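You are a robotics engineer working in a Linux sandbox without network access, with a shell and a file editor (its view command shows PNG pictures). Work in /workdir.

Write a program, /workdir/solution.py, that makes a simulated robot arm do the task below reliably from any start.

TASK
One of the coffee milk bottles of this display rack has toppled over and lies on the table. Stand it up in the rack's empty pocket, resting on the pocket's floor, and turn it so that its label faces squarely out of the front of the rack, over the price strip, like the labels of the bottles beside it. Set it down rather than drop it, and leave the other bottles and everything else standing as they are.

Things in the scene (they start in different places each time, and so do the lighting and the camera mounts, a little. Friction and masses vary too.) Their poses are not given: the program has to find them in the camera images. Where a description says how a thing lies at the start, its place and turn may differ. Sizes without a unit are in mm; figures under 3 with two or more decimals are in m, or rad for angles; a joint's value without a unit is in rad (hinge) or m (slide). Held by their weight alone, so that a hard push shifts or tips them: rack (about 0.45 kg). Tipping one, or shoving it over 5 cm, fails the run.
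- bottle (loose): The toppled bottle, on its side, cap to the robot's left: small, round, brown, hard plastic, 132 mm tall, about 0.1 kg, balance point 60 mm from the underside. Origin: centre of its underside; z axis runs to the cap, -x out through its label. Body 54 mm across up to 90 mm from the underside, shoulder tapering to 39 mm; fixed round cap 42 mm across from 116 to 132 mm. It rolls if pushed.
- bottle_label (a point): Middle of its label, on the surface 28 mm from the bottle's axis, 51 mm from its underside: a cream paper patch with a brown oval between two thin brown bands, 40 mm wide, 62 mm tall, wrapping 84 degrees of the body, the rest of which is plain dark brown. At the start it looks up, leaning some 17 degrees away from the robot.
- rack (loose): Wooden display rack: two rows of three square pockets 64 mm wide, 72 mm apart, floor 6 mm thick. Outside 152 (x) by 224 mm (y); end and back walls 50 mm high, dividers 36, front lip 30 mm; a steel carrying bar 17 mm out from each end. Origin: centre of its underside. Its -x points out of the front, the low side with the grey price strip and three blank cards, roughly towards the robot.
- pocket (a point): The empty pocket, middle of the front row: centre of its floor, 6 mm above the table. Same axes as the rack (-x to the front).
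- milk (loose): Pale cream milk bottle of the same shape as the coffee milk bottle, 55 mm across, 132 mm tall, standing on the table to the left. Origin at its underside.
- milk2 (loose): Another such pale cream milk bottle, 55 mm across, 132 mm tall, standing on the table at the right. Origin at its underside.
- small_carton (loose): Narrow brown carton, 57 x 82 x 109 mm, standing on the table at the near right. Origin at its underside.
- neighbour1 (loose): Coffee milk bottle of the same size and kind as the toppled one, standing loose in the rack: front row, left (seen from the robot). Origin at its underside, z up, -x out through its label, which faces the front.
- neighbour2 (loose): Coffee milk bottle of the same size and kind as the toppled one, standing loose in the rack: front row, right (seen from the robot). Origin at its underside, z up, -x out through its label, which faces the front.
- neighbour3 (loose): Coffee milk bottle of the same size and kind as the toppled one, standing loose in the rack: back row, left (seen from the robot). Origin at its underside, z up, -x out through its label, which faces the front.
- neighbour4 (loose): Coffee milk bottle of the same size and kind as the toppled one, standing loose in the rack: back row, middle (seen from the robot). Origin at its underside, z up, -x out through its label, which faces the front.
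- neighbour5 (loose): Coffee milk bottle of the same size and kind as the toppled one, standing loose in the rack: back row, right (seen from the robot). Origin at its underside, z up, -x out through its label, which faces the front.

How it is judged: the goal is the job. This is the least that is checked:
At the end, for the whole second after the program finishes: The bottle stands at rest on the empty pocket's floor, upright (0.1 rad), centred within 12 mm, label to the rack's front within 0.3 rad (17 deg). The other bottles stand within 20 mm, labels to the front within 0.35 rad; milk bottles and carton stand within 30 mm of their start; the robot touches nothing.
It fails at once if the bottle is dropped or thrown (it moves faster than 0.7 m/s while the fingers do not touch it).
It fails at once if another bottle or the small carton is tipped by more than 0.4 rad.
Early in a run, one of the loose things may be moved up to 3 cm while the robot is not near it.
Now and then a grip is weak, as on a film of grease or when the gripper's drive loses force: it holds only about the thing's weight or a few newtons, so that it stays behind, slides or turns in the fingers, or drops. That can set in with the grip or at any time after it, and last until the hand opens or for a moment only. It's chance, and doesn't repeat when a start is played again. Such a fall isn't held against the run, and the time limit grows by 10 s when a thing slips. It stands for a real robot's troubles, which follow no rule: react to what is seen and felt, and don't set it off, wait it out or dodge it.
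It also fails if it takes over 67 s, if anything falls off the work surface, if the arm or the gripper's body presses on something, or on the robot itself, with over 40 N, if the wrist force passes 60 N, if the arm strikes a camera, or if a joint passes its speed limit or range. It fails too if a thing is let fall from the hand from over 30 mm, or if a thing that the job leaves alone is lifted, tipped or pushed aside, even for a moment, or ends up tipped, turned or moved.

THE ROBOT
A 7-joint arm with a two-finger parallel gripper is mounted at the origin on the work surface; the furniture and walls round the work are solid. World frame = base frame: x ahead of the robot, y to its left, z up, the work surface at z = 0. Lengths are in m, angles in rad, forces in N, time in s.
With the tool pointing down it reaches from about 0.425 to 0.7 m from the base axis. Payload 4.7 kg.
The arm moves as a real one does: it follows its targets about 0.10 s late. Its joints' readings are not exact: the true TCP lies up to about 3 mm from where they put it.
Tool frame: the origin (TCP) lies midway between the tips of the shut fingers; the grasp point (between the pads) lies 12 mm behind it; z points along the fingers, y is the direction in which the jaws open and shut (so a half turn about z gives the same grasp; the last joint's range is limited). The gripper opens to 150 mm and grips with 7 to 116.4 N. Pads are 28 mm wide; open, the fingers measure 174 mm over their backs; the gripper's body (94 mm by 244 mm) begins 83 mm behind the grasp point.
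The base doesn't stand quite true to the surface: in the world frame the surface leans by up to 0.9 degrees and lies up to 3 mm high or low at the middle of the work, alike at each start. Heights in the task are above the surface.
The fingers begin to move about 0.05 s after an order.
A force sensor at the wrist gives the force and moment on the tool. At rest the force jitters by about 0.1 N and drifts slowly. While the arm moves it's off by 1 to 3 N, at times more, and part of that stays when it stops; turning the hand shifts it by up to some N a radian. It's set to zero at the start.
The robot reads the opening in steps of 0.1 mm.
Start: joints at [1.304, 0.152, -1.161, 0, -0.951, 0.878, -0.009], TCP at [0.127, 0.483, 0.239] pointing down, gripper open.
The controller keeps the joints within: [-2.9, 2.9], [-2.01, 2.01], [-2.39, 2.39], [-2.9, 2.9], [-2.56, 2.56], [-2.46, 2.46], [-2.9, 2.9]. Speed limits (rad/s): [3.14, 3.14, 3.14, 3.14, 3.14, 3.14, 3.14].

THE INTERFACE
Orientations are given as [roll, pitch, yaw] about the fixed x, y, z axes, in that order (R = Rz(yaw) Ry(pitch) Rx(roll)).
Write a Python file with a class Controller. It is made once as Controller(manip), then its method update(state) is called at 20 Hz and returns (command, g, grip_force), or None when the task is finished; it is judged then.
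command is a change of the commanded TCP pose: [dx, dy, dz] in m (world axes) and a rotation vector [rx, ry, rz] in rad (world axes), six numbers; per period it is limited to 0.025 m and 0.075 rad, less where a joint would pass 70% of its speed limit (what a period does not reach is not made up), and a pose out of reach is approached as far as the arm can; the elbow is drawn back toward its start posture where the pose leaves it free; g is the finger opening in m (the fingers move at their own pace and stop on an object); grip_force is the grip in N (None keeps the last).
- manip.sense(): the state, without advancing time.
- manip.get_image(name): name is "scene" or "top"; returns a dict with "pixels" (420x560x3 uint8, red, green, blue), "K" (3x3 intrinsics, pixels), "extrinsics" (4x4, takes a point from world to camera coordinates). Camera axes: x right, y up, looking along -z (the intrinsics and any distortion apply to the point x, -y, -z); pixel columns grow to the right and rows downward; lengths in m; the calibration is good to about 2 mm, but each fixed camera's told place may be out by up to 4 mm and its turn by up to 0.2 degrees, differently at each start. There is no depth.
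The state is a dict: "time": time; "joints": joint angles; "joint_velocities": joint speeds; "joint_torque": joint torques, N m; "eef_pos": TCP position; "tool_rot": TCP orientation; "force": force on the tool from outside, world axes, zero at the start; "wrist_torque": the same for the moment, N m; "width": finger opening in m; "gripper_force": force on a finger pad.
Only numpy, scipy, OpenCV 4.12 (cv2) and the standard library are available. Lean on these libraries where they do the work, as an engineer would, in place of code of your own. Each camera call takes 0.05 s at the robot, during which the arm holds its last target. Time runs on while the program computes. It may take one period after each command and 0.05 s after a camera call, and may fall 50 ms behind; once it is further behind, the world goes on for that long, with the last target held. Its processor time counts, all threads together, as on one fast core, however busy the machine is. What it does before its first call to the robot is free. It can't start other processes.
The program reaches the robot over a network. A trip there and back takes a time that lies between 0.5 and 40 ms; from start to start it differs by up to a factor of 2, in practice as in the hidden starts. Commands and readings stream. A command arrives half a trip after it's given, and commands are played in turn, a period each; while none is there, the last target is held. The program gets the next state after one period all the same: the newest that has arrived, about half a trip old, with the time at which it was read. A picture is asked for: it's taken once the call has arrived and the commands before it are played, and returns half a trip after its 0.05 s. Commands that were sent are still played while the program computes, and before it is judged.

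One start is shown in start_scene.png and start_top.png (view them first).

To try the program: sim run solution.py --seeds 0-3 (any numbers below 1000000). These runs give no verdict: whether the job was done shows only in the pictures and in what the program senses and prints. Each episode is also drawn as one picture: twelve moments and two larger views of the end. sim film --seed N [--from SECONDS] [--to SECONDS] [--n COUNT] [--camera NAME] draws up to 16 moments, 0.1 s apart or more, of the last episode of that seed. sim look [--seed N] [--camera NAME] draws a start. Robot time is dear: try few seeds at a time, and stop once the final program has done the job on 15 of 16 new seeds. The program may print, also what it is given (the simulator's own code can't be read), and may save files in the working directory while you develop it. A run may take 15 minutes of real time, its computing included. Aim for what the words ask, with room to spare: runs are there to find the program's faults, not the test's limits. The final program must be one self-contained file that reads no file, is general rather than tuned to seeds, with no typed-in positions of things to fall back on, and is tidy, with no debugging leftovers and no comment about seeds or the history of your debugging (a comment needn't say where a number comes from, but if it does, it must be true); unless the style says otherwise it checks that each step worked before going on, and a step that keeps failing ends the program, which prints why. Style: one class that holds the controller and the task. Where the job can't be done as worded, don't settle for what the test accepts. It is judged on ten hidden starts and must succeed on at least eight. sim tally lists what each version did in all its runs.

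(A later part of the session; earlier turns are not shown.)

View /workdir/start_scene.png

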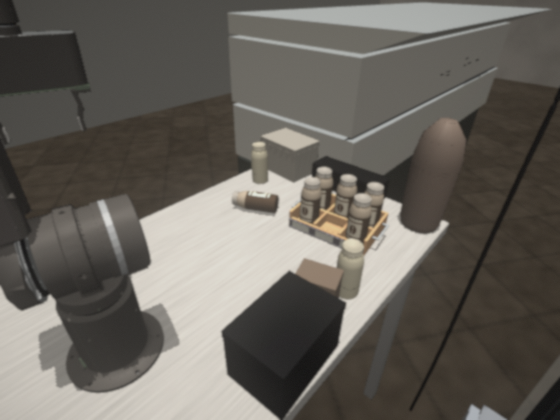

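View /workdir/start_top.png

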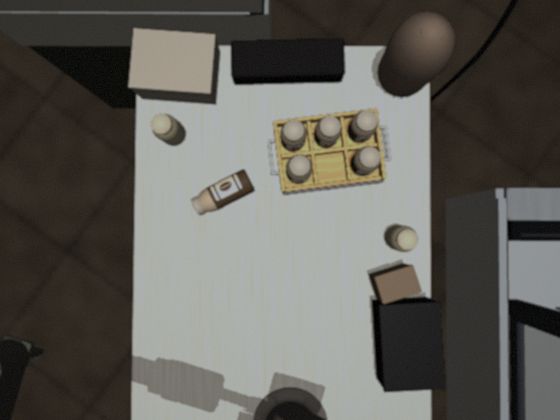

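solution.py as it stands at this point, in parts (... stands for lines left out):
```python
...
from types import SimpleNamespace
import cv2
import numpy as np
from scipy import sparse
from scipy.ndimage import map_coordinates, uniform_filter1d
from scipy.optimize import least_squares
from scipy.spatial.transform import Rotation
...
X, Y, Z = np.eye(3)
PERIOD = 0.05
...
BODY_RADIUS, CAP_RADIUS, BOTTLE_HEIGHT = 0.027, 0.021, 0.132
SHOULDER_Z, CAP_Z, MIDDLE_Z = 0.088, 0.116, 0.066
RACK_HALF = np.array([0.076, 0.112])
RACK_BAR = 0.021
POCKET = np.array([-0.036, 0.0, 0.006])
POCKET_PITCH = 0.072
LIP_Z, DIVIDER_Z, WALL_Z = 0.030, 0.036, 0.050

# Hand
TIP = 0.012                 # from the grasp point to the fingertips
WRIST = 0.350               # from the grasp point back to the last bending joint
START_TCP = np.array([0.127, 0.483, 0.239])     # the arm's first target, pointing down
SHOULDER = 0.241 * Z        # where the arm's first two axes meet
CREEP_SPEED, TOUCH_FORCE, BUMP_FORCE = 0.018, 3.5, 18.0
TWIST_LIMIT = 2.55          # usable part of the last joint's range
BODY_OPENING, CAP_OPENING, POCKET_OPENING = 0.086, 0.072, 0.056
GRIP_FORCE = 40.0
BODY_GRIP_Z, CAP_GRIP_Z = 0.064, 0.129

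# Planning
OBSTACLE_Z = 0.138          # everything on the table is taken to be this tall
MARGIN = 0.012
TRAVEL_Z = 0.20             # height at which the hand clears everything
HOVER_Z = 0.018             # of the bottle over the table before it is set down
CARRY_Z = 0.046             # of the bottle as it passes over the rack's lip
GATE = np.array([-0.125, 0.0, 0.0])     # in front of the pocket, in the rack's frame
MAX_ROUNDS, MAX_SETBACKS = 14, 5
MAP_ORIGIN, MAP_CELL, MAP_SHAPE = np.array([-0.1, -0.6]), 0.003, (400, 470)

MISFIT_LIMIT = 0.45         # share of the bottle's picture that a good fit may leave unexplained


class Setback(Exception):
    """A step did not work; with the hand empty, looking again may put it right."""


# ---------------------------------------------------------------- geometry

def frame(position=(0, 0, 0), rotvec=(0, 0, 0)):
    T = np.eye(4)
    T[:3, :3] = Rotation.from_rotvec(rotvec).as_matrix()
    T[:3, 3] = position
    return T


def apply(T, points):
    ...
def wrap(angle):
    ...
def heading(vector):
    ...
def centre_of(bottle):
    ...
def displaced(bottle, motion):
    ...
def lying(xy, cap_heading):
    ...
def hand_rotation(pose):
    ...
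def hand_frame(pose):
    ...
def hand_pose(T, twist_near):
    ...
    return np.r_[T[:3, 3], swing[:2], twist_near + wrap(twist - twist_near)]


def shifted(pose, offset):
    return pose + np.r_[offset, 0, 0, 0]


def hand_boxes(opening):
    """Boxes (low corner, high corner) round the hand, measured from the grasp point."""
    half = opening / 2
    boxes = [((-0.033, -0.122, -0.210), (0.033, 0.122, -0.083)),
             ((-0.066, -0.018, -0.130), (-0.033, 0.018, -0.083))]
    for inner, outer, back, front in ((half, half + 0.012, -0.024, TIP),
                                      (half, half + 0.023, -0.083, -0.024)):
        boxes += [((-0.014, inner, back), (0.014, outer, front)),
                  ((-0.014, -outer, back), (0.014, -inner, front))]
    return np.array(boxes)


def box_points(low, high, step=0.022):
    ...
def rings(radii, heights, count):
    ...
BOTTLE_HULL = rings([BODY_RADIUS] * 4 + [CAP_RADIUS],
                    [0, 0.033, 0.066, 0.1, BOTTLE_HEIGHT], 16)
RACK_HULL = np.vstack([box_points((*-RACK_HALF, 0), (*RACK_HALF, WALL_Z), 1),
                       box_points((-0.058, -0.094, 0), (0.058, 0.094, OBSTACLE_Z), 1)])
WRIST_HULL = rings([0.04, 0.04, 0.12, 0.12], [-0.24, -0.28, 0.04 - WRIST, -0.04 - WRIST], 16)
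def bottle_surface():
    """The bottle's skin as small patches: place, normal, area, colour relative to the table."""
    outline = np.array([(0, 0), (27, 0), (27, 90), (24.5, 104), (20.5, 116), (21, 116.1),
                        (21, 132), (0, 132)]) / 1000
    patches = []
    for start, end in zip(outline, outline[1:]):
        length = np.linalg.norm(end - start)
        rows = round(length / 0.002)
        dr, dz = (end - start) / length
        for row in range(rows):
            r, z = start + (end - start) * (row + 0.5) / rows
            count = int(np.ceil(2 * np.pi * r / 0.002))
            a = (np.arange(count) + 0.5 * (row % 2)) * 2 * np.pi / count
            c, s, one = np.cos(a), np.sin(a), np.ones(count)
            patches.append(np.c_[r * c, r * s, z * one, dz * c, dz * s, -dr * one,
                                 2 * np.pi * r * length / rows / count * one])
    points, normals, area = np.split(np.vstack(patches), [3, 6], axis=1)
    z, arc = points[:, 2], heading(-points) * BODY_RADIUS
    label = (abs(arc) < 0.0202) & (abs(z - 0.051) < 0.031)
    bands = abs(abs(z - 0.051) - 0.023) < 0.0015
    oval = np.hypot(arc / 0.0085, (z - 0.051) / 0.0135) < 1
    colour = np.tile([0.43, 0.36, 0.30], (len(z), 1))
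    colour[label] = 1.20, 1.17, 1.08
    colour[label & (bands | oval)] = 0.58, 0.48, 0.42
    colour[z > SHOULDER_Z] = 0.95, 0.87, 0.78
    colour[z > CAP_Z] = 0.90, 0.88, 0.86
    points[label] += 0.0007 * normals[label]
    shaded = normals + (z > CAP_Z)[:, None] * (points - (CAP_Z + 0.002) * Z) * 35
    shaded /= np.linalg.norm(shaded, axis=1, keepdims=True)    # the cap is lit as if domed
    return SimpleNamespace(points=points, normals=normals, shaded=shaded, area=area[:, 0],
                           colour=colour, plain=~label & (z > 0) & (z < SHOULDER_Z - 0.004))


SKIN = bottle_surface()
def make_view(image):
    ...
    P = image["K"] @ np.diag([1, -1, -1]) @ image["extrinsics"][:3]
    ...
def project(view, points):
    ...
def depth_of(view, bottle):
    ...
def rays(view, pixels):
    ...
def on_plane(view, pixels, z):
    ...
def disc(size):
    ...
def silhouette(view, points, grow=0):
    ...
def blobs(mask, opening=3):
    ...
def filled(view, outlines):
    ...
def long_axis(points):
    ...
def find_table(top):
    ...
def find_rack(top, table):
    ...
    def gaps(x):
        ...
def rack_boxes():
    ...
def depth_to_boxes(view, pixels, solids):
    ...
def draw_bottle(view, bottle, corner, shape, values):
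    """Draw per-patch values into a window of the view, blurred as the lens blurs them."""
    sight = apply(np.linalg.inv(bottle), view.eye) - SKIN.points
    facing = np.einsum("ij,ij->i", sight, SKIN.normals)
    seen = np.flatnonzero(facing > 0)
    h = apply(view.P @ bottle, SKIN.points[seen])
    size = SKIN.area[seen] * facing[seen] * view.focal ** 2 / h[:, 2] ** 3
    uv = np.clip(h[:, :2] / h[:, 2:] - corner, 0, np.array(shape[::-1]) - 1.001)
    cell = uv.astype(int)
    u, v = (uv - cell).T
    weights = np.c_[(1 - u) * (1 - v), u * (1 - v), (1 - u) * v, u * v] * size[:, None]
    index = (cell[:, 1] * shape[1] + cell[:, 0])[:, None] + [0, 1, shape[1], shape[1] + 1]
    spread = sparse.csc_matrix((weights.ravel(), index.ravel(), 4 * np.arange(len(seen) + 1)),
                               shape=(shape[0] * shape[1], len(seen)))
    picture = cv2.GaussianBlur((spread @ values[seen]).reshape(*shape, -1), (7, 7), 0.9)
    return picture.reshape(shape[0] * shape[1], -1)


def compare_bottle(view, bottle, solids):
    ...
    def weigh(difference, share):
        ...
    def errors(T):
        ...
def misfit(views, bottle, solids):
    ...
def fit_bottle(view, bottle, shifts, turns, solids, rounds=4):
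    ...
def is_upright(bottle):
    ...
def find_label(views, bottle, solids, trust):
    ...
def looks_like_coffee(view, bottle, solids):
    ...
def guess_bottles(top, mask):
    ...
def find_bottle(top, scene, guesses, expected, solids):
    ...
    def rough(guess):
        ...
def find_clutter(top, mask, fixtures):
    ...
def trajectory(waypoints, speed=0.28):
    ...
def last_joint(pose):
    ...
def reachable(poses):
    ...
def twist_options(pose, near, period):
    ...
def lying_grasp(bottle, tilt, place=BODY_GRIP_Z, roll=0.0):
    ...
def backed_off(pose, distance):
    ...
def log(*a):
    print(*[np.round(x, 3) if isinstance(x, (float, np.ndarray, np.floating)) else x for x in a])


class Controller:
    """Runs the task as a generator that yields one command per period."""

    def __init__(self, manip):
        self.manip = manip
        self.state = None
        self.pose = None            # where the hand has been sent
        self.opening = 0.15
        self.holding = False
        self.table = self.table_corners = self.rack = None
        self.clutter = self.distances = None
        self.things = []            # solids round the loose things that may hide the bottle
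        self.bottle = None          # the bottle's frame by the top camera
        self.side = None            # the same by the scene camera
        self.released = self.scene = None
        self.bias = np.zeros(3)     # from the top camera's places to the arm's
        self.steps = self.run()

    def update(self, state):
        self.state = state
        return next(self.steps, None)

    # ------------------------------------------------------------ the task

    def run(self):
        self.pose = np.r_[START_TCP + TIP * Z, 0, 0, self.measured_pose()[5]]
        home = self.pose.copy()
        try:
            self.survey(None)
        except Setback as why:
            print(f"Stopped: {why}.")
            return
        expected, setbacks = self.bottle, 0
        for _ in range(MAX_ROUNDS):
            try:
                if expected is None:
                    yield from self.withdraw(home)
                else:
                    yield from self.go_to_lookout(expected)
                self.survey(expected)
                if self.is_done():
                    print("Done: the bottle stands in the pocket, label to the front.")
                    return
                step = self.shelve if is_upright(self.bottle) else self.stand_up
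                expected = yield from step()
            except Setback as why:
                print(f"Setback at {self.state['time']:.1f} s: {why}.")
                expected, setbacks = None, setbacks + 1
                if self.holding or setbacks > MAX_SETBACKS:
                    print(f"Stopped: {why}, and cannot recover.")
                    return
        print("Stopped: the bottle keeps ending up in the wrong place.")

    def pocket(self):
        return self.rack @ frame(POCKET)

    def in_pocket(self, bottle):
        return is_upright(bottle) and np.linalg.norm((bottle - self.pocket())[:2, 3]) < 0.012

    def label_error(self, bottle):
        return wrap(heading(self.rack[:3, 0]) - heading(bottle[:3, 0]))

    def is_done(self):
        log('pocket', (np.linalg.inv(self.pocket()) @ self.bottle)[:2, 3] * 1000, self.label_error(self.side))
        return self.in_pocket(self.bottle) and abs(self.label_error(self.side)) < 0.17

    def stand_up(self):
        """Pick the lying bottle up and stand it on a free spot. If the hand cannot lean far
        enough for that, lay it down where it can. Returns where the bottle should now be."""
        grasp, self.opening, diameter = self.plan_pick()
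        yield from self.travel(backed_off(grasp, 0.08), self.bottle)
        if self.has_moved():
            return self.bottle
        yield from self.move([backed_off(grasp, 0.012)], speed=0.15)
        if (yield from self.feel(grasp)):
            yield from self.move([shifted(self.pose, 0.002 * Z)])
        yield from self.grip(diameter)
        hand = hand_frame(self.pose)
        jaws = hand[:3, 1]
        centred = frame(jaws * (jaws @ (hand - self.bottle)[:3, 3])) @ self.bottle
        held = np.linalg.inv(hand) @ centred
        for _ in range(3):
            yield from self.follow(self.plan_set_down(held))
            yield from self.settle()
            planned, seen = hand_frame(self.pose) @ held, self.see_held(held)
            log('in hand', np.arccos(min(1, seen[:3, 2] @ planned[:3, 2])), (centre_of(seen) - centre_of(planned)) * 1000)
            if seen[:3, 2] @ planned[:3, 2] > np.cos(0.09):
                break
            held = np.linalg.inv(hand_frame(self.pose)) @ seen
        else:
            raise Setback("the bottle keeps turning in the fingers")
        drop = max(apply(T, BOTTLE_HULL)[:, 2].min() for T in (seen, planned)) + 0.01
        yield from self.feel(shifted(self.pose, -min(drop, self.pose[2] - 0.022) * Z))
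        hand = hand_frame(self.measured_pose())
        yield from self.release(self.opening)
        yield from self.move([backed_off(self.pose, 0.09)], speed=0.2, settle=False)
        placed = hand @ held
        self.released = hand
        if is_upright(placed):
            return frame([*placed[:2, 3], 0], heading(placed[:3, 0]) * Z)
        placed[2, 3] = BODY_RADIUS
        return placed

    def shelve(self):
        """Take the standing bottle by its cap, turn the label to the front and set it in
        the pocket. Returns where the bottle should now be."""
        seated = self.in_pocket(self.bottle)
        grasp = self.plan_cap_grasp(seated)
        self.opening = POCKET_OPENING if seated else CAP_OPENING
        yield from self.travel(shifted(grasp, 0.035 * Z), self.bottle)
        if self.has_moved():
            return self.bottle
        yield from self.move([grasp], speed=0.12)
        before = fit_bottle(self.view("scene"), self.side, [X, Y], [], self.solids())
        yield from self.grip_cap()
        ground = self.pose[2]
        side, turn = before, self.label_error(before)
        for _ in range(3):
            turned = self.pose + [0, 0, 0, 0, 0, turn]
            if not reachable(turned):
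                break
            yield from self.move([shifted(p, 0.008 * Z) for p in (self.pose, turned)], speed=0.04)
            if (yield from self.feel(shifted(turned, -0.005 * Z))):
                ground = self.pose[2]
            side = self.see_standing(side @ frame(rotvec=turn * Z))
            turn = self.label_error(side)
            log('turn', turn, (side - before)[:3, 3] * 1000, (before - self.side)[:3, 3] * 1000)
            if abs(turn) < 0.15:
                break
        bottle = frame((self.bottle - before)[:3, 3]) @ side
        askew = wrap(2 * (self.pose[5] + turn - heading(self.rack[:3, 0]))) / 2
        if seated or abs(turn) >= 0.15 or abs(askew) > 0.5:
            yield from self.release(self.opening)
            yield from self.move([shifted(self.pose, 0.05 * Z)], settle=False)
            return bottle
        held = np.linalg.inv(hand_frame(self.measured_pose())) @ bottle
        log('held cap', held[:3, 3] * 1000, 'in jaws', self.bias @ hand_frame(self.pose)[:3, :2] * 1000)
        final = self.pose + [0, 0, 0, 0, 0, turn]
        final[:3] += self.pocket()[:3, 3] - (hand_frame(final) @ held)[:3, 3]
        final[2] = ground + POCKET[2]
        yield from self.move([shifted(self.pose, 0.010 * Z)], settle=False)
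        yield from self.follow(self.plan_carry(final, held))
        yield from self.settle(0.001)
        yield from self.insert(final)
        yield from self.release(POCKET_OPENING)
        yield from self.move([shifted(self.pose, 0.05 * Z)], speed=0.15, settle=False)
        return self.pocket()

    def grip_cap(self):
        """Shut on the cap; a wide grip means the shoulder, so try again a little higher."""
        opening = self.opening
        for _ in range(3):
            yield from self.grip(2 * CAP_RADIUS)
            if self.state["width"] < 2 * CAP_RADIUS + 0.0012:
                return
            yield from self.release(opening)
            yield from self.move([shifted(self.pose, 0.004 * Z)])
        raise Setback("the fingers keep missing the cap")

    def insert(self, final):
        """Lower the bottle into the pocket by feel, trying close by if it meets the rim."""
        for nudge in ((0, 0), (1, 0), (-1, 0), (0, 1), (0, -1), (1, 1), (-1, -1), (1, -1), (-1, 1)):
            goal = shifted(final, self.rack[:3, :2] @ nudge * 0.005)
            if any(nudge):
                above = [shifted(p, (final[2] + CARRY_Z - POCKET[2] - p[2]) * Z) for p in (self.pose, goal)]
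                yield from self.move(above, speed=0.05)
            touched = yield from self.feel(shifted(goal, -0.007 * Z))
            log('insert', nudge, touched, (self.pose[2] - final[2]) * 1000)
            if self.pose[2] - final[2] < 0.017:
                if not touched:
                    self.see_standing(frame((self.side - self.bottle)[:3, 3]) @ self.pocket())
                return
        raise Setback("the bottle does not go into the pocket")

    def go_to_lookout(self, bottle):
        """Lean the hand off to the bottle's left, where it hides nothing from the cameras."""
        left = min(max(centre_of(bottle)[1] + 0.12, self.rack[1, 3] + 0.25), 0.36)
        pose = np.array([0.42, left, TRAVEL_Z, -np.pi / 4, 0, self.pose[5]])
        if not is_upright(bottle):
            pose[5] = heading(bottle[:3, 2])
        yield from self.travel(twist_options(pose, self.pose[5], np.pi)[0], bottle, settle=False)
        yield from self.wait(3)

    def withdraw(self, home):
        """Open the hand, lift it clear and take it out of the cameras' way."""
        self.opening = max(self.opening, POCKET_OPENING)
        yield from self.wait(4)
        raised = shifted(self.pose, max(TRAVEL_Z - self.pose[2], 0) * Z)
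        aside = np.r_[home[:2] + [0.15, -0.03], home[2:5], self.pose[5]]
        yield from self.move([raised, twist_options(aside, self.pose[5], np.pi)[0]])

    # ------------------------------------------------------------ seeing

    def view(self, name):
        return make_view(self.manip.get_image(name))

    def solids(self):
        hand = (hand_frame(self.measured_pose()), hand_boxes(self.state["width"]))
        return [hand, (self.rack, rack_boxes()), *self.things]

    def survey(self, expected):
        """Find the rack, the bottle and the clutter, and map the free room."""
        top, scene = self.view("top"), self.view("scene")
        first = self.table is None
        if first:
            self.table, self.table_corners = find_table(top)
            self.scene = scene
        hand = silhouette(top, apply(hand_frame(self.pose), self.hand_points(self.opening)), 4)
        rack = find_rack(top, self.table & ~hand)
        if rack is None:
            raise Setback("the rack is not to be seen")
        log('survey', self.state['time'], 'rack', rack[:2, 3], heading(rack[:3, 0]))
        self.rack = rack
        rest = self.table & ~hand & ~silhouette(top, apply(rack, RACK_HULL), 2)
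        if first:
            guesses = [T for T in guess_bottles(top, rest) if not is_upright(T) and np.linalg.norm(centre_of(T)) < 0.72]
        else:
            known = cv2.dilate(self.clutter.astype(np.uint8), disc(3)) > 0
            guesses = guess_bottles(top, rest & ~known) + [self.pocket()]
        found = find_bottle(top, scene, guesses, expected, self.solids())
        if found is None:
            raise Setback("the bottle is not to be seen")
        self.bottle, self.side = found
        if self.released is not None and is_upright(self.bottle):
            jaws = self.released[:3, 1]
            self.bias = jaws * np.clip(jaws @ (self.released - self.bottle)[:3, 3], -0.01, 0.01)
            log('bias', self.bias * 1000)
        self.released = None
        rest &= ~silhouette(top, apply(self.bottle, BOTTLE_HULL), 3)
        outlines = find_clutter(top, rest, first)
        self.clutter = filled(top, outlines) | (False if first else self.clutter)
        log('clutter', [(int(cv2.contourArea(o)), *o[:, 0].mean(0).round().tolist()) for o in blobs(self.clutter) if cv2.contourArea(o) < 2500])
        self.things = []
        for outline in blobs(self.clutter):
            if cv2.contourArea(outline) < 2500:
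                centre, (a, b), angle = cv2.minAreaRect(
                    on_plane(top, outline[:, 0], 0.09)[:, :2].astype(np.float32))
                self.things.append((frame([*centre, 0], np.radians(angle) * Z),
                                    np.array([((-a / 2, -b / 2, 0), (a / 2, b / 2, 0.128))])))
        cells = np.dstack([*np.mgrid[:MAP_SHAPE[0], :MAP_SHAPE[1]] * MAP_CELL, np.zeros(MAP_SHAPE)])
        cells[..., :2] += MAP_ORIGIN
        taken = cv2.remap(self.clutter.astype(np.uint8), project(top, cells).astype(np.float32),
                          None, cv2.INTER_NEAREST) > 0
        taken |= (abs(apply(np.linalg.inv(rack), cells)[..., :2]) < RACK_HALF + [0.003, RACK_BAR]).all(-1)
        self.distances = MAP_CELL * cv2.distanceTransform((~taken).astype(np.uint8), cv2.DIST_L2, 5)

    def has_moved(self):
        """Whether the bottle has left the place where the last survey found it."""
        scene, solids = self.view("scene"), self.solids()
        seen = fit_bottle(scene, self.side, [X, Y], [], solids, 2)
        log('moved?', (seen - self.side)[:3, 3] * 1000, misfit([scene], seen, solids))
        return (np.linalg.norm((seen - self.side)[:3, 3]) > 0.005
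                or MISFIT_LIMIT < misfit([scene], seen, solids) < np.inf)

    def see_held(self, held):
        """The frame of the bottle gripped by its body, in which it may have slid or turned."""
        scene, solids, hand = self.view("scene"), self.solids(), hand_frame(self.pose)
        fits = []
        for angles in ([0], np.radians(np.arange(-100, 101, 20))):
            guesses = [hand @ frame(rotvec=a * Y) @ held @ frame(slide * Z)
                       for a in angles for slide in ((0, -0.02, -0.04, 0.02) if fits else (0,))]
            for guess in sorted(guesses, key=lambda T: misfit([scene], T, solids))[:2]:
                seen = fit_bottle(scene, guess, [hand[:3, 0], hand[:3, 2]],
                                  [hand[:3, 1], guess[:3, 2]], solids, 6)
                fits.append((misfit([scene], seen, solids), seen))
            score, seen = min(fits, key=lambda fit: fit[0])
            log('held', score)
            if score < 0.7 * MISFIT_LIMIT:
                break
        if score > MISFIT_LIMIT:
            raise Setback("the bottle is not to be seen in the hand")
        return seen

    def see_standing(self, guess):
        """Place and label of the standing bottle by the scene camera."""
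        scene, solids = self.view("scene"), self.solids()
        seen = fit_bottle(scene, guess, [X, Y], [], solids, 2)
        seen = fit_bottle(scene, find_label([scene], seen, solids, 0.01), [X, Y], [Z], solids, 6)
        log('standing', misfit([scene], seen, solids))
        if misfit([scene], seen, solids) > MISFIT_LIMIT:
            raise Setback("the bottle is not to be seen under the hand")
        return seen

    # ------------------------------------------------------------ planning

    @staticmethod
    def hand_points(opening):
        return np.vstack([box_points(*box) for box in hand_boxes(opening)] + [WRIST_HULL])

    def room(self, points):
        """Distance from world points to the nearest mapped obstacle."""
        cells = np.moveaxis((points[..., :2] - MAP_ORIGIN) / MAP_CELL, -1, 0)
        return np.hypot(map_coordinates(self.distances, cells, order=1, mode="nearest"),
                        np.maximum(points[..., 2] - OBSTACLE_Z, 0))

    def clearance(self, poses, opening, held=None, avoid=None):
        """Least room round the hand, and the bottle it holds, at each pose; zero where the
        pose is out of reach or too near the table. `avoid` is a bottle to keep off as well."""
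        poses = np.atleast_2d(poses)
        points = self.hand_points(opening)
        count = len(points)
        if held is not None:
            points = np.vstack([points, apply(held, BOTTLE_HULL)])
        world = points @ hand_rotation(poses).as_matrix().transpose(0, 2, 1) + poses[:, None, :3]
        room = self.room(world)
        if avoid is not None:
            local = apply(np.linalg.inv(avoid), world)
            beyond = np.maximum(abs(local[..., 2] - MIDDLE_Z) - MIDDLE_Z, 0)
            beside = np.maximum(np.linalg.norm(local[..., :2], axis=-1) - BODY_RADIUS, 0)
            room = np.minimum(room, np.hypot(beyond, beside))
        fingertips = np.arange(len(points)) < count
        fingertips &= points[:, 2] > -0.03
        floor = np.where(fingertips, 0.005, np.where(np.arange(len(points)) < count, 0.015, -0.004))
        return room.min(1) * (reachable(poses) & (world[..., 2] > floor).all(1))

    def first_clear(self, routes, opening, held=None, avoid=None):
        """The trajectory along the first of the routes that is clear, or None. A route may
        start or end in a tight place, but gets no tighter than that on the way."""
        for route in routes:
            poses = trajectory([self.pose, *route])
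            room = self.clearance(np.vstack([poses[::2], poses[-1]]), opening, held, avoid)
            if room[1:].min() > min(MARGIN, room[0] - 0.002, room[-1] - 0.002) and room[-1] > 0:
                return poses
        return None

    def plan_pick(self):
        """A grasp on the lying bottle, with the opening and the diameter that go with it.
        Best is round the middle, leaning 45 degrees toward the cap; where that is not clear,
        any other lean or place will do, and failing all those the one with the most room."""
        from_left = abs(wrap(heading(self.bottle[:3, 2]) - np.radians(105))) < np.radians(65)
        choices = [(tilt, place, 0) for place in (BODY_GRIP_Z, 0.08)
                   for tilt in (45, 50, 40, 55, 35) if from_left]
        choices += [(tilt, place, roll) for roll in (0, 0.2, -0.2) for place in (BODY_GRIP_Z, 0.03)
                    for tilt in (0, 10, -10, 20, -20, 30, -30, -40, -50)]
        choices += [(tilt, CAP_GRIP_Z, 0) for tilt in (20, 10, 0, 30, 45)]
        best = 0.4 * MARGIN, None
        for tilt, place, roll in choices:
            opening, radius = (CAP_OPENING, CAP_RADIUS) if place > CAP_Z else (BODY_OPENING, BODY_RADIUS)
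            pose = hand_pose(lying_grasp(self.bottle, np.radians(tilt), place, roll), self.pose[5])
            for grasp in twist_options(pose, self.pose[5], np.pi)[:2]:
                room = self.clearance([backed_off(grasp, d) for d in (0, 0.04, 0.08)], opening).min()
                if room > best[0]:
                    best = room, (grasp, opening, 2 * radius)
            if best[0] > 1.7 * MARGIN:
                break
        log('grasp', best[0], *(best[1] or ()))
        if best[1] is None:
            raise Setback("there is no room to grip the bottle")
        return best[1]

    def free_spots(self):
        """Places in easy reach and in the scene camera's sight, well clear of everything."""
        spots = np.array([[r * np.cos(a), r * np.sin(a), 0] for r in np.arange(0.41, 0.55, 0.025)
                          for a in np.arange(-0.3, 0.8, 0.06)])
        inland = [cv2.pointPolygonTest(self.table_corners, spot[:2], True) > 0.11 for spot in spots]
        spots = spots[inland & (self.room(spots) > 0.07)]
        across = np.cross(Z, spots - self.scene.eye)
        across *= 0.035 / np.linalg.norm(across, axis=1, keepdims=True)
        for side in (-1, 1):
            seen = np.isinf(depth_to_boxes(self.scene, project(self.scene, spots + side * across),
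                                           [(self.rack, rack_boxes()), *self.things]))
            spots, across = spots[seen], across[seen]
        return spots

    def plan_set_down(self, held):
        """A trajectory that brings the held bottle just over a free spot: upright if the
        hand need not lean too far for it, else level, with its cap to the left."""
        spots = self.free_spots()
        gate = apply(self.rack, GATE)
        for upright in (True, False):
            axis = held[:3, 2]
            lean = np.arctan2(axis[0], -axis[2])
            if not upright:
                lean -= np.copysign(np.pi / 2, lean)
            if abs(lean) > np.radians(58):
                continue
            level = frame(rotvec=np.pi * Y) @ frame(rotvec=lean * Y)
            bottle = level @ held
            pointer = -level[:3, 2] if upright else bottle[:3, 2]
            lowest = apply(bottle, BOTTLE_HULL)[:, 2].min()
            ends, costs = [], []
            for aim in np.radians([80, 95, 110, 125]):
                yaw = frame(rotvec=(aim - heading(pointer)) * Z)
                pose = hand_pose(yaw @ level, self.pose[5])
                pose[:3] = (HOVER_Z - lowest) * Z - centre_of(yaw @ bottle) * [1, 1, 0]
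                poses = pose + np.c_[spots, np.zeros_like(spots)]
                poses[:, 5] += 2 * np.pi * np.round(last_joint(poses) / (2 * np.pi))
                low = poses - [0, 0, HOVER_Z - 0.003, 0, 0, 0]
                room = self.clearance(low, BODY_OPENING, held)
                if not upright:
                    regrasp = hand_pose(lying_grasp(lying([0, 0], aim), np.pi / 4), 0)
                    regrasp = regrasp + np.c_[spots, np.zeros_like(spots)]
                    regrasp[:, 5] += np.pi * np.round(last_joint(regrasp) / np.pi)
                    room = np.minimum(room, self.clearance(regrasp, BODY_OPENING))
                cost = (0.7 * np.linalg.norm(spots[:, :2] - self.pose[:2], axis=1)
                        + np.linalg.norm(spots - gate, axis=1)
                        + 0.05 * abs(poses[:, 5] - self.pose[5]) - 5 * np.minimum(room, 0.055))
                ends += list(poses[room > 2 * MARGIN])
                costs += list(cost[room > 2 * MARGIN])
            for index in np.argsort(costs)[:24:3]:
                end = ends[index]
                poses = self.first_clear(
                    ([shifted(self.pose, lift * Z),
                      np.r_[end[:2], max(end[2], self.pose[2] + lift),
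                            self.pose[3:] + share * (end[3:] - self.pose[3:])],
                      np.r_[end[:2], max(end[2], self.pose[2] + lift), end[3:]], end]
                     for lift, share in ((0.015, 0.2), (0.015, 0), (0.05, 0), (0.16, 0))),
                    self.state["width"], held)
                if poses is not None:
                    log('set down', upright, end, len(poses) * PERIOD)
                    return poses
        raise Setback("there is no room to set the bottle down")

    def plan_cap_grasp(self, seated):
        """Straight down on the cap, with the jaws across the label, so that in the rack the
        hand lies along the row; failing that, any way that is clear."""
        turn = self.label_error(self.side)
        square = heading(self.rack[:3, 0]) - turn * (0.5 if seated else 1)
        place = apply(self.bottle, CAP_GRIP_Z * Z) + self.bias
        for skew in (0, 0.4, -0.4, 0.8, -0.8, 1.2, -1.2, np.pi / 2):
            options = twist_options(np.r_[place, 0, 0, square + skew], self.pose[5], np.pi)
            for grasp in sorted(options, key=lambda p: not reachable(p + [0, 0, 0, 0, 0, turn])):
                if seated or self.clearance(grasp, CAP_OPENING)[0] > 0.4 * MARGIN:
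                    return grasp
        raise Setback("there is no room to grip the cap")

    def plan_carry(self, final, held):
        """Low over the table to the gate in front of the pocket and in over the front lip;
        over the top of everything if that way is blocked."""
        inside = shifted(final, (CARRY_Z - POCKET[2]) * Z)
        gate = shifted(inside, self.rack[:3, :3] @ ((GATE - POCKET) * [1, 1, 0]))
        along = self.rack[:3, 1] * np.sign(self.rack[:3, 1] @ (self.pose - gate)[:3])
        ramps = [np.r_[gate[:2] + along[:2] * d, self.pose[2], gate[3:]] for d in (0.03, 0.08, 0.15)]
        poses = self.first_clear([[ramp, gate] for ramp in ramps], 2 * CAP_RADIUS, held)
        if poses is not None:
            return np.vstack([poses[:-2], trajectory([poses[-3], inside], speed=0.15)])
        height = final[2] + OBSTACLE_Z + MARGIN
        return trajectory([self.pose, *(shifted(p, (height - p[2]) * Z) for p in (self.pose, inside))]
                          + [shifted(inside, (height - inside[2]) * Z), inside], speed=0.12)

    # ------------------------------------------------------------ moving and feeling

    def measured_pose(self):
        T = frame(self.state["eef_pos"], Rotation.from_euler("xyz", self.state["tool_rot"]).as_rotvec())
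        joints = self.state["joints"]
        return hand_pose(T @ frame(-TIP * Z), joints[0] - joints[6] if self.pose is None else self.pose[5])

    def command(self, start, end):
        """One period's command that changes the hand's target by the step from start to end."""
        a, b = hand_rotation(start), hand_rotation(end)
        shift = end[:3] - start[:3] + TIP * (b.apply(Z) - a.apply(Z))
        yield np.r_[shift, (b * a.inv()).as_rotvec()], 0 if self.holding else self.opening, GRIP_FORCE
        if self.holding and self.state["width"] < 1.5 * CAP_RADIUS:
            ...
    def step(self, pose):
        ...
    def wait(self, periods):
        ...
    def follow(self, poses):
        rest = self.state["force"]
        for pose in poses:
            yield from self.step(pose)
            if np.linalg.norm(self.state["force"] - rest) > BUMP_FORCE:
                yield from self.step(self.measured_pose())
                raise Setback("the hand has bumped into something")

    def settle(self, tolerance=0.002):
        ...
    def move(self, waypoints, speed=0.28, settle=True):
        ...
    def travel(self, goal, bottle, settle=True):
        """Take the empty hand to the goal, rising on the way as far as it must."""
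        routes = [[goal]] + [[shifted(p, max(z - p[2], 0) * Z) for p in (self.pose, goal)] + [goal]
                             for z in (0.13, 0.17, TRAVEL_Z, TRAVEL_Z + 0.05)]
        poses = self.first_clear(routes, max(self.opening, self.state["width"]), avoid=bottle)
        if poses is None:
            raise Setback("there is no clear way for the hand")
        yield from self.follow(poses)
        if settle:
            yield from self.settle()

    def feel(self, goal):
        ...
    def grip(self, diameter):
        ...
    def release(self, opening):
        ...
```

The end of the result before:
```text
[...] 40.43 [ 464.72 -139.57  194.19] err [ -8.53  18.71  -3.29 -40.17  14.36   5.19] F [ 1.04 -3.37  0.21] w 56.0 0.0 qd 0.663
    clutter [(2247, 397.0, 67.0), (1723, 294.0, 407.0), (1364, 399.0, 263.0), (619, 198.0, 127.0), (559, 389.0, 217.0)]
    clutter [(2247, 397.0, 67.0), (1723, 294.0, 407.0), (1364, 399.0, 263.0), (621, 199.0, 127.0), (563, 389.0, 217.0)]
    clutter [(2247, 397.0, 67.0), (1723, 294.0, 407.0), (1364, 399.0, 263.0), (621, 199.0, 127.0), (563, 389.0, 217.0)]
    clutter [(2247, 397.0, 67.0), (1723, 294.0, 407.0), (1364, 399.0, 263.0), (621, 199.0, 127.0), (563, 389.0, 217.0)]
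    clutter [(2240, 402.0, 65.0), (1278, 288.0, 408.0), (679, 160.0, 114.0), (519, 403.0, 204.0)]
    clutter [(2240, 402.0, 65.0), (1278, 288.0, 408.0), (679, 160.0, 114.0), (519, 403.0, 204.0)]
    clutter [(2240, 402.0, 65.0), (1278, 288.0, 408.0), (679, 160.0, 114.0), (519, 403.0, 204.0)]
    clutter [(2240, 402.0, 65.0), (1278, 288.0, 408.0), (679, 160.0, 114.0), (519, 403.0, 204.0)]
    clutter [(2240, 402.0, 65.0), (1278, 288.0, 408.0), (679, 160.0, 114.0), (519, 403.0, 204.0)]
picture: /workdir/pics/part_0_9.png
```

```bash
cd /workdir; cat > t8.py <<'E'
import sys,pickle,glob,numpy as np
np.set_printoptions(precision=3,suppress=True,linewidth=170)
src=open('solution.py').read()
src=src.replace("    colour[label] = 1.20, 1.17, 1.08\n","    paper = np.clip((HW - abs(arc)) / 0.002 + 0.5, 0, 1) * (abs(z - 0.051) < 0.031)\n    colour += paper[:, None] * (np.array([1.20, 1.17, 1.08])*LG - colour)\n").replace("(7, 7), 0.9)","(7, 7), SG)")
HW,SG,LG=map(float,sys.argv[1:4])
exec(src);log=lambda *a:None
E=[]
for f in sorted(glob.glob('runs/*.pkl')):
    r=pickle.load(open(f,'rb'));ims=r['im']
    idx=[i for i,x in enumerate(ims) if x[0]=='top']
    class M:
        def get_image(s,n): s.i+=1; return ims[s.i-1][1]
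    m=M();c=Controller(m)
    def at(i): m.i=i;c.state=ims[i][2];c.pose=ims[i][3]
    at(0);c.survey(None);i=idx[-2];at(i);c.survey(None)
    e0=c.label_error(c.side);tw0=ims[i+2][3][5]
    j=idx[-1]-1;at(j);s=c.see_standing(c.side@frame(rotvec=e0*Z));tw1=ims[j][3][5];mf=misfit([make_view(ims[j][1])],s,c.solids())
    e1=c.label_error(s)
    k=max(n for n,st in enumerate(r['st']) if st['gripper_force']>20);tw2=r['pose'][k][5]
    at(idx[-1]);c.survey(c.pocket());e2=c.label_error(c.side)
    E.append([e0-(tw2-tw0),e1-(tw2-tw1),e2,mf])
E=np.array(E);print(sys.argv[1:],E.mean(0),'diff sd',(E[:,0]-E[:,1]).std().round(3),(E[:,2]-E[:,1]).std().round(3),E[:,2].round(2))
E
export OMP_NUM_THREADS=1; (for a in "0.019 .9 1" "0.0202 .9 1" "0.0214 .9 1" "0.0202 1.05 1"; do python3 t8.py $a & done; wait;  for a in "0.0202 .9 .92" "0.0202 .9 1.08" "0.0202 .8 1" "0.018 .9 1"; do python3 t8.py $a & done; wait)
```

```text
['0.0214', '.9', '1'] [0.09  0.029 0.082 0.152] diff sd 0.031 0.046 [0.03 0.07 0.08 0.19 0.08 0.07 0.09 0.03 0.1  0.04 0.13]
['0.0202', '.9', '1'] [ 0.051 -0.006  0.051  0.154] diff sd 0.03 0.048 [-0.02  0.03  0.04  0.16  0.05  0.04  0.1  -0.    0.06  0.01  0.1 ]
['0.0202', '1.05', '1'] [ 0.041 -0.008  0.051  0.158] diff sd 0.042 0.053 [-0.02  0.03  0.04  0.15  0.04  0.04  0.13 -0.01  0.06  0.    0.1 ]
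['0.019', '.9', '1'] [ 0.003 -0.036  0.024  0.158] diff sd 0.051 0.057 [-0.07  0.    0.01  0.12  0.02  0.    0.12 -0.03  0.03 -0.02  0.08]
['0.018', '.9', '1'] [-0.091 -0.061  0.005  0.163] diff sd 0.146 0.065 [-0.1  -0.02 -0.02  0.11 -0.01 -0.02  0.13 -0.06  0.   -0.04  0.07]
['0.0202', '.9', '1.08'] [ 0.061 -0.003  0.054  0.145] diff sd 0.031 0.048 [-0.01  0.03  0.04  0.16  0.05  0.04  0.11  0.    0.06  0.01  0.11]
['0.0202', '.8', '1'] [ 0.045 -0.005  0.05   0.154] diff sd 0.029 0.047 [-0.01  0.03  0.04  0.16  0.05  0.04  0.09 -0.    0.06  0.01  0.1 ]
['0.0202', '.9', '.92'] [-0.014 -0.009  0.048  0.166] diff sd 0.122 0.051 [-0.03  0.03  0.04  0.16  0.04  0.04  0.1  -0.01  0.06  0.01  0.1 ]
```

```bash
cd /workdir; python3 - <<'E'
s=open('solution.py').read()
def rep(a,b,n=1):
    global s
    assert s.count(a)>=1,a
    s=s.replace(a,b)
def between(a,b,new):
    global s
    i=s.index(a);j=s.index(b,i);s=s[:i]+new+s[j:]
rep("    colour[label] = 1.20, 1.17, 1.08\n","    paper = np.clip((0.0198 - abs(arc)) / 0.002 + 0.5, 0, 1) * (abs(z - 0.051) < 0.031)\n    colour += paper[:, None] * ([1.29, 1.26, 1.16] - colour)\n")
rep("    label = (abs(arc) < 0.0202) & (abs(z - 0.051) < 0.031)\n","")
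rep("    colour[label & (bands | oval)]","    label = paper > 0.5\n    colour[label & (bands | oval)]")
rep("< 0.17\n","< 0.2\n")
rep("CARRY_Z = 0.046","CARRY_Z = 0.048")
rep("TWIST_LIMIT = 2.55","TWIST_LIMIT = 2.6 ")
between("    def stand_up(self)","    def go_to_lookout",'''    def stand_up(self):
        """Pick the lying bottle up and stand it on a free spot. If the hand cannot lean far
        enough for that, lay it down where it can. Returns where the bottle should now be."""
        grasp, self.opening, diameter = self.plan_pick()
        yield from self.travel(backed_off(grasp, 0.08), self.bottle)
        if self.has_moved():
            return self.bottle
        yield from self.move([backed_off(grasp, 0.012)], speed=0.15)
        if (yield from self.feel(grasp)):
            yield from self.move([shifted(self.pose, 0.002 * Z)])
        yield from self.grip(diameter)
        held = np.linalg.inv(hand_frame(self.pose)) @ self.bottle
        held[1, 3] = 0      # the jaws centre it
        held = yield from self.set_down(held)
        self.released = hand_frame(self.measured_pose())
        placed = self.released @ held
        yield from self.release(self.opening)
        yield from self.move([backed_off(self.pose, 0.09)], speed=0.2, settle=False)
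        if is_upright(placed):
            return frame([*placed[:2, 3], 0], heading(placed[:3, 0]) * Z)
        return lying(centre_of(placed)[:2], heading(placed[:3, 2]))

    def set_down(self, held):
        """Bring the bottle over a free spot, check how it sits in the fingers, and lower it
        until it touches. `held` is its frame in the hand; returns it as last seen."""
        for _ in range(3):
            path = self.plan_set_down(held)
            try:
                yield from self.follow(path)
                yield from self.settle()
                arrived = True
            except Bump:
                yield from self.move([shifted(self.pose, 0.03 * Z)])
                arrived = False
            seen = self.see_held(held)
            log('in hand', np.arccos(min(1, seen[:3, 2] @ held[:3, 2])), (centre_of(seen) - centre_of(held)) * 1000)
            if arrived and seen[:3, 2] @ held[:3, 2] > np.cos(0.1):
                gap = max(apply(hand_frame(self.pose) @ T, BOTTLE_HULL)[:, 2].min() for T in (seen, held))
                yield from self.feel(shifted(self.pose, -min(gap + 0.01, self.pose[2] - 0.02) * Z))
                return held
            held = seen
        raise Setback("the bottle keeps turning in the fingers")

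    def shelve(self):
        """Take the standing bottle by its cap, turn the label to the front and set it in
        the pocket. Returns where the bottle should now be."""
        seated = self.in_pocket(self.bottle)
        grasp = self.plan_cap_grasp(seated)
        self.opening = POCKET_OPENING if seated else CAP_OPENING
        yield from self.travel(shifted(grasp, 0.035 * Z), self.bottle)
        if self.has_moved():
            return self.bottle
        yield from self.move([grasp], speed=0.12)
        # The scene camera tells how far gripping and turning shift the bottle. Its place
        # beforehand is the mean of the views with and without the hand's shadow.
        before = fit_bottle(self.view("scene"), self.side, [X, Y], [], self.solids())
        offset = (self.bottle - (before + self.side) / 2)[:3, 3]
        yield from self.grip_cap()
        self.opening = POCKET_OPENING
        bottle = frame(offset) @ (yield from self.turn_label(self.side))
        turn = self.label_error(bottle)
        askew = wrap(2 * (self.pose[5] + turn - heading(self.rack[:3, 0]))) / 2
        if not seated and abs(turn) < 0.15 and abs(askew) < 0.5:
            held = np.linalg.inv(hand_frame(self.measured_pose())) @ bottle
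            log('held cap', held[:3, 3] * 1000)
            final = twisted(self.pose, turn)
            final[:3] += self.pocket()[:3, 3] - (hand_frame(final) @ held)[:3, 3]
            yield from self.move([shifted(self.pose, 0.01 * Z)], settle=False)
            yield from self.follow(self.plan_carry(final, held))
            yield from self.insert(final, held)
            bottle = self.pocket()
        yield from self.release(POCKET_OPENING)
        yield from self.move([shifted(self.pose, 0.05 * Z)], speed=0.15, settle=False)
        return bottle

    def grip_cap(self):
        """Shut on the cap; a wide grip means the shoulder, so try again a little higher."""
        for _ in range(3):
            yield from self.grip(2 * CAP_RADIUS)
            if self.state["width"] < 2 * CAP_RADIUS + 0.001:
                return
            yield from self.release(self.opening)
            yield from self.move([shifted(self.pose, 0.004 * Z)])
        raise Setback("the fingers keep missing the cap")

    def turn_label(self, side):
        """Lift the bottle a little, turn it and rest it again, until the label faces the
        front. Takes and returns the bottle's frame by the scene camera."""
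        for _ in range(3):
            turn = self.label_error(side)
            turned = twisted(self.pose, turn)
            if not reachable(turned):
                break
            yield from self.move([shifted(p, 0.008 * Z) for p in (self.pose, turned)], speed=0.04)
            yield from self.feel(shifted(turned, -0.005 * Z))
            side = self.see_standing(side @ frame(rotvec=turn * Z))
            log('turn', turn, self.label_error(side), (side - self.side)[:3, 3] * 1000)
            if abs(self.label_error(side)) < 0.15:
                break
        return side

    def insert(self, final, held):
        """Lower the bottle into the pocket by feel. If it meets the rim, see whether it has
        swung in the fingers, and otherwise try a little to each side."""
        nudges = [(1, 0), (-1, 0), (0, 1), (0, -1), (1, 1), (-1, -1), (1, -1), (-1, 1)]
        goal = final
        while True:
            yield from self.settle(0.001)
            yield from self.feel(shifted(goal, -0.007 * Z))
            log('insert', (self.pose[2] - final[2]) * 1000)
            if self.pose[2] - final[2] < 0.019:
                return
            if not nudges:
                raise Setback("the bottle does not go into the pocket")
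            height = final[2] + CARRY_Z - POCKET[2]
            yield from self.move([at_height(self.pose, height)], speed=0.08)
            swung = 0.0
            if held is not None:
                axis = self.see_held(held)[:3, 2]
                swung, held = np.arctan2(axis[0], -axis[2]), None
                log('swung', swung)
            if 0.07 < abs(swung) < 0.6:
                goal = final = hand_pose(hand_frame(final) @ frame(rotvec=swung * Y), final[5])
            else:
                goal = shifted(final, self.rack[:3, :2] @ nudges.pop(0) * 0.005)
            yield from self.move([at_height(goal, height)], speed=0.05, settle=False)

''')
between("    def see_held(","    # ------------------------------------------------------------ planning",'''    def see_held(self, held):
        """The bottle's frame in the hand, where it may have slid or turned from `held`."""
        scene, solids, hand = self.view("scene"), self.solids(), hand_frame(self.pose)
        searches = ([(0, 0)], [(angle, slide) for angle in np.radians(np.arange(-100, 101, 20))
                               for slide in (0, -0.02, -0.04, 0.02)])
        fits = []
        for search in searches:
            guesses = [hand @ frame(rotvec=angle * Y) @ held @ frame(slide * Z) for angle, slide in search]
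            for guess in sorted(guesses, key=lambda T: misfit([scene], T, solids))[:2]:
                seen = fit_bottle(scene, guess, [hand[:3, 0], hand[:3, 2]],
                                  [hand[:3, 1], guess[:3, 2]], solids, 6)
                fits.append((misfit([scene], seen, solids), seen))
            score, seen = min(fits, key=lambda fit: fit[0])
            log('held', score)
            if score < 0.7 * MISFIT_LIMIT:
                break
        if score > MISFIT_LIMIT:
            print("The bottle is felt in the hand but not seen; going by feel.")
            return held
        return np.linalg.inv(hand) @ seen

    def see_standing(self, guess):
        """Place and label of the standing bottle under the hand, by the scene camera."""
        scene, solids = self.view("scene"), self.solids()
        seen = fit_bottle(scene, guess, [X, Y], [], solids, 2)
        seen = fit_bottle(scene, find_label([scene], seen, solids, 0.01), [X, Y], [Z], solids, 6)
        log('standing', misfit([scene], seen, solids))
        if misfit([scene], seen, solids) > MISFIT_LIMIT:
            print("The bottle is felt in the hand but not seen; going by feel.")
            return guess
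        return seen

''')
rep('''

# ---------------------------------------------------------------- geometry''','''

class Bump(Setback):
    """The hand, or what it holds, has run into something."""


# ---------------------------------------------------------------- geometry''')
rep('raise Setback("the hand has bumped','raise Bump("the hand has bumped')
rep("def hand_boxes(",'''def at_height(pose, z):
    return shifted(pose, (z - pose[2]) * Z)


def twisted(pose, angle):
    return pose + [0, 0, 0, 0, 0, angle]


def hand_boxes(''')
between("    def first_clear","    def plan_pick",'''    def first_clear(self, routes, opening, held=None, avoid=None):
        """The trajectory along the first of the routes that is clear, or None. A route may
        rise out of a tight place or end in one, but gets no tighter than that on the way."""
        for route in routes:
            poses = trajectory([self.pose, *route])
            checked = np.vstack([poses[::2], poses[-1]])
            room = self.clearance(checked, opening, held, avoid)
            moved = checked - checked[0]
            rising = (abs(np.delete(moved, 2, 1)).max(1) < 0.005) & (moved[:, 2] >= 0)
            need = np.clip(min(room[0], room[-1]) - 0.002, 0.001, MARGIN)
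            if ((room > need) | rising).all():
                return poses
        return None

''')
between("    def plan_cap_grasp","    # ------------------------------------------------------------ moving",'''    def plan_cap_grasp(self, seated):
        """Straight down on the cap, with the jaws across the label, so that in the rack the
        hand lies along the row; failing that, any way that is clear and allows the turn."""
        turn = self.label_error(self.side)
        square = heading(self.rack[:3, 0]) - turn * (0.5 if seated else 1)
        place = apply(self.bottle, CAP_GRIP_Z * Z) + self.bias
        for skew in (0, 0.2, -0.2, 0.4, -0.4, 0.8, -0.8, 1.2, -1.2, np.pi / 2):
            for grasp in twist_options(np.r_[place, 0, 0, square + skew], self.pose[5], np.pi):
                if reachable(twisted(grasp, turn)) and (
                        seated or self.clearance(grasp, CAP_OPENING)[0] > 0.4 * MARGIN):
                    return grasp
        raise Setback("there is no room to grip the cap")

    def plan_carry(self, final, held):
        """Low over the table to the gate in front of the pocket and in over the front lip;
        over the top of everything if that way is blocked."""
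        inside = shifted(final, (CARRY_Z - POCKET[2]) * Z)
        front, along = -self.rack[:3, 0], self.rack[:3, 1]
        gate = shifted(inside, (POCKET[0] - GATE[0]) * front)
        along = along * np.sign(along @ (self.pose - gate)[:3])

        def low(aside, ahead=0.0):
            return at_height(shifted(gate, aside * along + ahead * front), self.pose[2])

        routes = [[low(0.03), gate]] + [[low(aside, ahead), low(0.03), gate]
                                        for ahead in (0, 0.025) for aside in (0.1, 0.15, 0.2)]
        poses = self.first_clear(routes, 2 * CAP_RADIUS, held)
        log('carry low', poses is not None)
        if poses is not None:
            return np.vstack([poses[:-2], trajectory([poses[-3], inside], speed=0.15)])
        height = final[2] + OBSTACLE_Z + MARGIN
        legs = [self.pose, at_height(self.pose, height), at_height(inside, height), inside]
        return np.vstack([trajectory(leg, speed=0.2) for leg in zip(legs, legs[1:])])

''')
rep("raised = shifted(self.pose, max(TRAVEL_Z - self.pose[2], 0) * Z)","raised = at_height(self.pose, max(TRAVEL_Z, self.pose[2]))")
rep("[[shifted(p, max(z - p[2], 0) * Z) for p in","[[at_height(p, max(z, p[2])) for p in")
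open('solution.py','w').write(s)
E
sed -n '/^class Controller/,$p' solution.py | sed -n '1,60p;/def go_to_lookout/,/def has_moved/p;/def room/,/def first_clear/p;/def free_spots/,/def plan_cap/p'
```

```text
class Controller:
    """Runs the task as a generator that yields one command per period."""

    def __init__(self, manip):
        self.manip = manip
        self.state = None
        self.pose = None            # where the hand has been sent
        self.opening = 0.15
        self.holding = False
        self.table = self.table_corners = self.rack = None
        self.clutter = self.distances = None
        self.things = []            # solids round the loose things that may hide the bottle
        self.bottle = None          # the bottle's frame by the top camera
        self.side = None            # the same by the scene camera
        self.released = self.scene = None
        self.bias = np.zeros(3)     # from the top camera's places to the arm's
        self.steps = self.run()

    def update(self, state):
        self.state = state
        return next(self.steps, None)

    # ------------------------------------------------------------ the task

    def run(self):
        self.pose = np.r_[START_TCP + TIP * Z, 0, 0, self.measured_pose()[5]]
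        home = self.pose.copy()
        try:
            self.survey(None)
        except Setback as why:
            print(f"Stopped: {why}.")
            return
        expected, setbacks = self.bottle, 0
        for _ in range(MAX_ROUNDS):
            try:
                if expected is None:
                    yield from self.withdraw(home)
                else:
                    yield from self.go_to_lookout(expected)
                self.survey(expected)
                if self.is_done():
                    print("Done: the bottle stands in the pocket, label to the front.")
                    return
                step = self.shelve if is_upright(self.bottle) else self.stand_up
                expected = yield from step()
            except Setback as why:
                print(f"Setback at {self.state['time']:.1f} s: {why}.")
                expected, setbacks = None, setbacks + 1
                if self.holding or setbacks > MAX_SETBACKS:
                    print(f"Stopped: {why}, and cannot recover.")
                    return
        print("Stopped: the bottle keeps ending up in the wrong place.")

    def pocket(self):
        return self.rack @ frame(POCKET)

    def in_pocket(self, bottle):
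        return is_upright(bottle) and np.linalg.norm((bottle - self.pocket())[:2, 3]) < 0.012

    def label_error(self, bottle):
    def go_to_lookout(self, bottle):
        """Lean the hand off to the bottle's left, where it hides nothing from the cameras."""
        left = min(max(centre_of(bottle)[1] + 0.12, self.rack[1, 3] + 0.25), 0.36)
        pose = np.array([0.42, left, TRAVEL_Z, -np.pi / 4, 0, self.pose[5]])
        if not is_upright(bottle):
            pose[5] = heading(bottle[:3, 2])
        yield from self.travel(twist_options(pose, self.pose[5], np.pi)[0], bottle, settle=False)
        yield from self.wait(3)

    def withdraw(self, home):
        """Open the hand, lift it clear and take it out of the cameras' way."""
        self.opening = max(self.opening, POCKET_OPENING)
        yield from self.wait(4)
        raised = at_height(self.pose, max(TRAVEL_Z, self.pose[2]))
        aside = np.r_[home[:2] + [0.15, -0.03], home[2:5], self.pose[5]]
        yield from self.move([raised, twist_options(aside, self.pose[5], np.pi)[0]])

    # ------------------------------------------------------------ seeing

    def view(self, name):
        return make_view(self.manip.get_image(name))

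    def solids(self):
        hand = (hand_frame(self.measured_pose()), hand_boxes(self.state["width"]))
        return [hand, (self.rack, rack_boxes()), *self.things]

    def survey(self, expected):
        """Find the rack, the bottle and the clutter, and map the free room."""
        top, scene = self.view("top"), self.view("scene")
        first = self.table is None
        if first:
            self.table, self.table_corners = find_table(top)
            self.scene = scene
        hand = silhouette(top, apply(hand_frame(self.pose), self.hand_points(self.opening)), 4)
        rack = find_rack(top, self.table & ~hand)
        if rack is None:
            raise Setback("the rack is not to be seen")
        log('survey', self.state['time'], 'rack', rack[:2, 3], heading(rack[:3, 0]))
        self.rack = rack
        rest = self.table & ~hand & ~silhouette(top, apply(rack, RACK_HULL), 2)
        if first:
            guesses = [T for T in guess_bottles(top, rest) if not is_upright(T) and np.linalg.norm(centre_of(T)) < 0.72]
        else:
            known = cv2.dilate(self.clutter.astype(np.uint8), disc(3)) > 0
            guesses = guess_bottles(top, rest & ~known) + [self.pocket()]
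        found = find_bottle(top, scene, guesses, expected, self.solids())
        if found is None:
            raise Setback("the bottle is not to be seen")
        self.bottle, self.side = found
        if self.released is not None and is_upright(self.bottle):
            jaws = self.released[:3, 1]
            self.bias = jaws * np.clip(jaws @ (self.released - self.bottle)[:3, 3], -0.01, 0.01)
            log('bias', self.bias * 1000)
        self.released = None
        rest &= ~silhouette(top, apply(self.bottle, BOTTLE_HULL), 3)
        outlines = find_clutter(top, rest, first)
        self.clutter = filled(top, outlines) | (False if first else self.clutter)
        log('clutter', [(int(cv2.contourArea(o)), *o[:, 0].mean(0).round().tolist()) for o in blobs(self.clutter) if cv2.contourArea(o) < 2500])
        self.things = []
        for outline in blobs(self.clutter):
            if cv2.contourArea(outline) < 2500:
                centre, (a, b), angle = cv2.minAreaRect(
                    on_plane(top, outline[:, 0], 0.09)[:, :2].astype(np.float32))
                self.things.append((frame([*centre, 0], np.radians(angle) * Z),
                                    np.array([((-a / 2, -b / 2, 0), (a / 2, b / 2, 0.128))])))
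        cells = np.dstack([*np.mgrid[:MAP_SHAPE[0], :MAP_SHAPE[1]] * MAP_CELL, np.zeros(MAP_SHAPE)])
        cells[..., :2] += MAP_ORIGIN
        taken = cv2.remap(self.clutter.astype(np.uint8), project(top, cells).astype(np.float32),
                          None, cv2.INTER_NEAREST) > 0
        taken |= (abs(apply(np.linalg.inv(rack), cells)[..., :2]) < RACK_HALF + [0.003, RACK_BAR]).all(-1)
        self.distances = MAP_CELL * cv2.distanceTransform((~taken).astype(np.uint8), cv2.DIST_L2, 5)

    def has_moved(self):
    def room(self, points):
        """Distance from world points to the nearest mapped obstacle."""
        cells = np.moveaxis((points[..., :2] - MAP_ORIGIN) / MAP_CELL, -1, 0)
        return np.hypot(map_coordinates(self.distances, cells, order=1, mode="nearest"),
                        np.maximum(points[..., 2] - OBSTACLE_Z, 0))

    def clearance(self, poses, opening, held=None, avoid=None):
        """Least room round the hand, and the bottle it holds, at each pose; zero where the
        pose is out of reach or too near the table. `avoid` is a bottle to keep off as well."""
        poses = np.atleast_2d(poses)
        points = self.hand_points(opening)
        count = len(points)
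        if held is not None:
            points = np.vstack([points, apply(held, BOTTLE_HULL)])
        world = points @ hand_rotation(poses).as_matrix().transpose(0, 2, 1) + poses[:, None, :3]
        room = self.room(world)
        if avoid is not None:
            local = apply(np.linalg.inv(avoid), world)
            beyond = np.maximum(abs(local[..., 2] - MIDDLE_Z) - MIDDLE_Z, 0)
            beside = np.maximum(np.linalg.norm(local[..., :2], axis=-1) - BODY_RADIUS, 0)
            room = np.minimum(room, np.hypot(beyond, beside))
        fingertips = np.arange(len(points)) < count
        fingertips &= points[:, 2] > -0.03
        floor = np.where(fingertips, 0.005, np.where(np.arange(len(points)) < count, 0.015, -0.004))
        return room.min(1) * (reachable(poses) & (world[..., 2] > floor).all(1))

    def first_clear(self, routes, opening, held=None, avoid=None):
    def free_spots(self):
        """Places in easy reach and in the scene camera's sight, well clear of everything."""
        spots = np.array([[r * np.cos(a), r * np.sin(a), 0] for r in np.arange(0.41, 0.55, 0.025)
                          for a in np.arange(-0.3, 0.8, 0.06)])
        inland = [cv2.pointPolygonTest(self.table_corners, spot[:2], True) > 0.11 for spot in spots]
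        spots = spots[inland & (self.room(spots) > 0.07)]
        across = np.cross(Z, spots - self.scene.eye)
        across *= 0.035 / np.linalg.norm(across, axis=1, keepdims=True)
        for side in (-1, 1):
            seen = np.isinf(depth_to_boxes(self.scene, project(self.scene, spots + side * across),
                                           [(self.rack, rack_boxes()), *self.things]))
            spots, across = spots[seen], across[seen]
        return spots

    def plan_set_down(self, held):
        """A trajectory that brings the held bottle just over a free spot: upright if the
        hand need not lean too far for it, else level, with its cap to the left."""
        spots = self.free_spots()
        gate = apply(self.rack, GATE)
        for upright in (True, False):
            axis = held[:3, 2]
            lean = np.arctan2(axis[0], -axis[2])
            if not upright:
                lean -= np.copysign(np.pi / 2, lean)
            if abs(lean) > np.radians(58):
                continue
            level = frame(rotvec=np.pi * Y) @ frame(rotvec=lean * Y)
            bottle = level @ held
            pointer = -level[:3, 2] if upright else bottle[:3, 2]
            lowest = apply(bottle, BOTTLE_HULL)[:, 2].min()
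            ends, costs = [], []
            for aim in np.radians([80, 95, 110, 125]):
                yaw = frame(rotvec=(aim - heading(pointer)) * Z)
                pose = hand_pose(yaw @ level, self.pose[5])
                pose[:3] = (HOVER_Z - lowest) * Z - centre_of(yaw @ bottle) * [1, 1, 0]
                poses = pose + np.c_[spots, np.zeros_like(spots)]
                poses[:, 5] += 2 * np.pi * np.round(last_joint(poses) / (2 * np.pi))
                low = poses - [0, 0, HOVER_Z - 0.003, 0, 0, 0]
                room = self.clearance(low, BODY_OPENING, held)
                if not upright:
                    regrasp = hand_pose(lying_grasp(lying([0, 0], aim), np.pi / 4), 0)
                    regrasp = regrasp + np.c_[spots, np.zeros_like(spots)]
                    regrasp[:, 5] += np.pi * np.round(last_joint(regrasp) / np.pi)
                    room = np.minimum(room, self.clearance(regrasp, BODY_OPENING))
                cost = (0.7 * np.linalg.norm(spots[:, :2] - self.pose[:2], axis=1)
                        + np.linalg.norm(spots - gate, axis=1)
                        + 0.05 * abs(poses[:, 5] - self.pose[5]) - 5 * np.minimum(room, 0.055))
                ends += list(poses[room > 2 * MARGIN])
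                costs += list(cost[room > 2 * MARGIN])
            for index in np.argsort(costs)[:24:3]:
                end = ends[index]
                poses = self.first_clear(
                    ([shifted(self.pose, lift * Z),
                      np.r_[end[:2], max(end[2], self.pose[2] + lift),
                            self.pose[3:] + share * (end[3:] - self.pose[3:])],
                      np.r_[end[:2], max(end[2], self.pose[2] + lift), end[3:]], end]
                     for lift, share in ((0.015, 0.2), (0.015, 0), (0.05, 0), (0.16, 0))),
                    self.state["width"], held)
                if poses is not None:
                    log('set down', upright, end, len(poses) * PERIOD)
                    return poses
        raise Setback("there is no room to set the bottle down")

    def plan_cap_grasp(self, seated):
```

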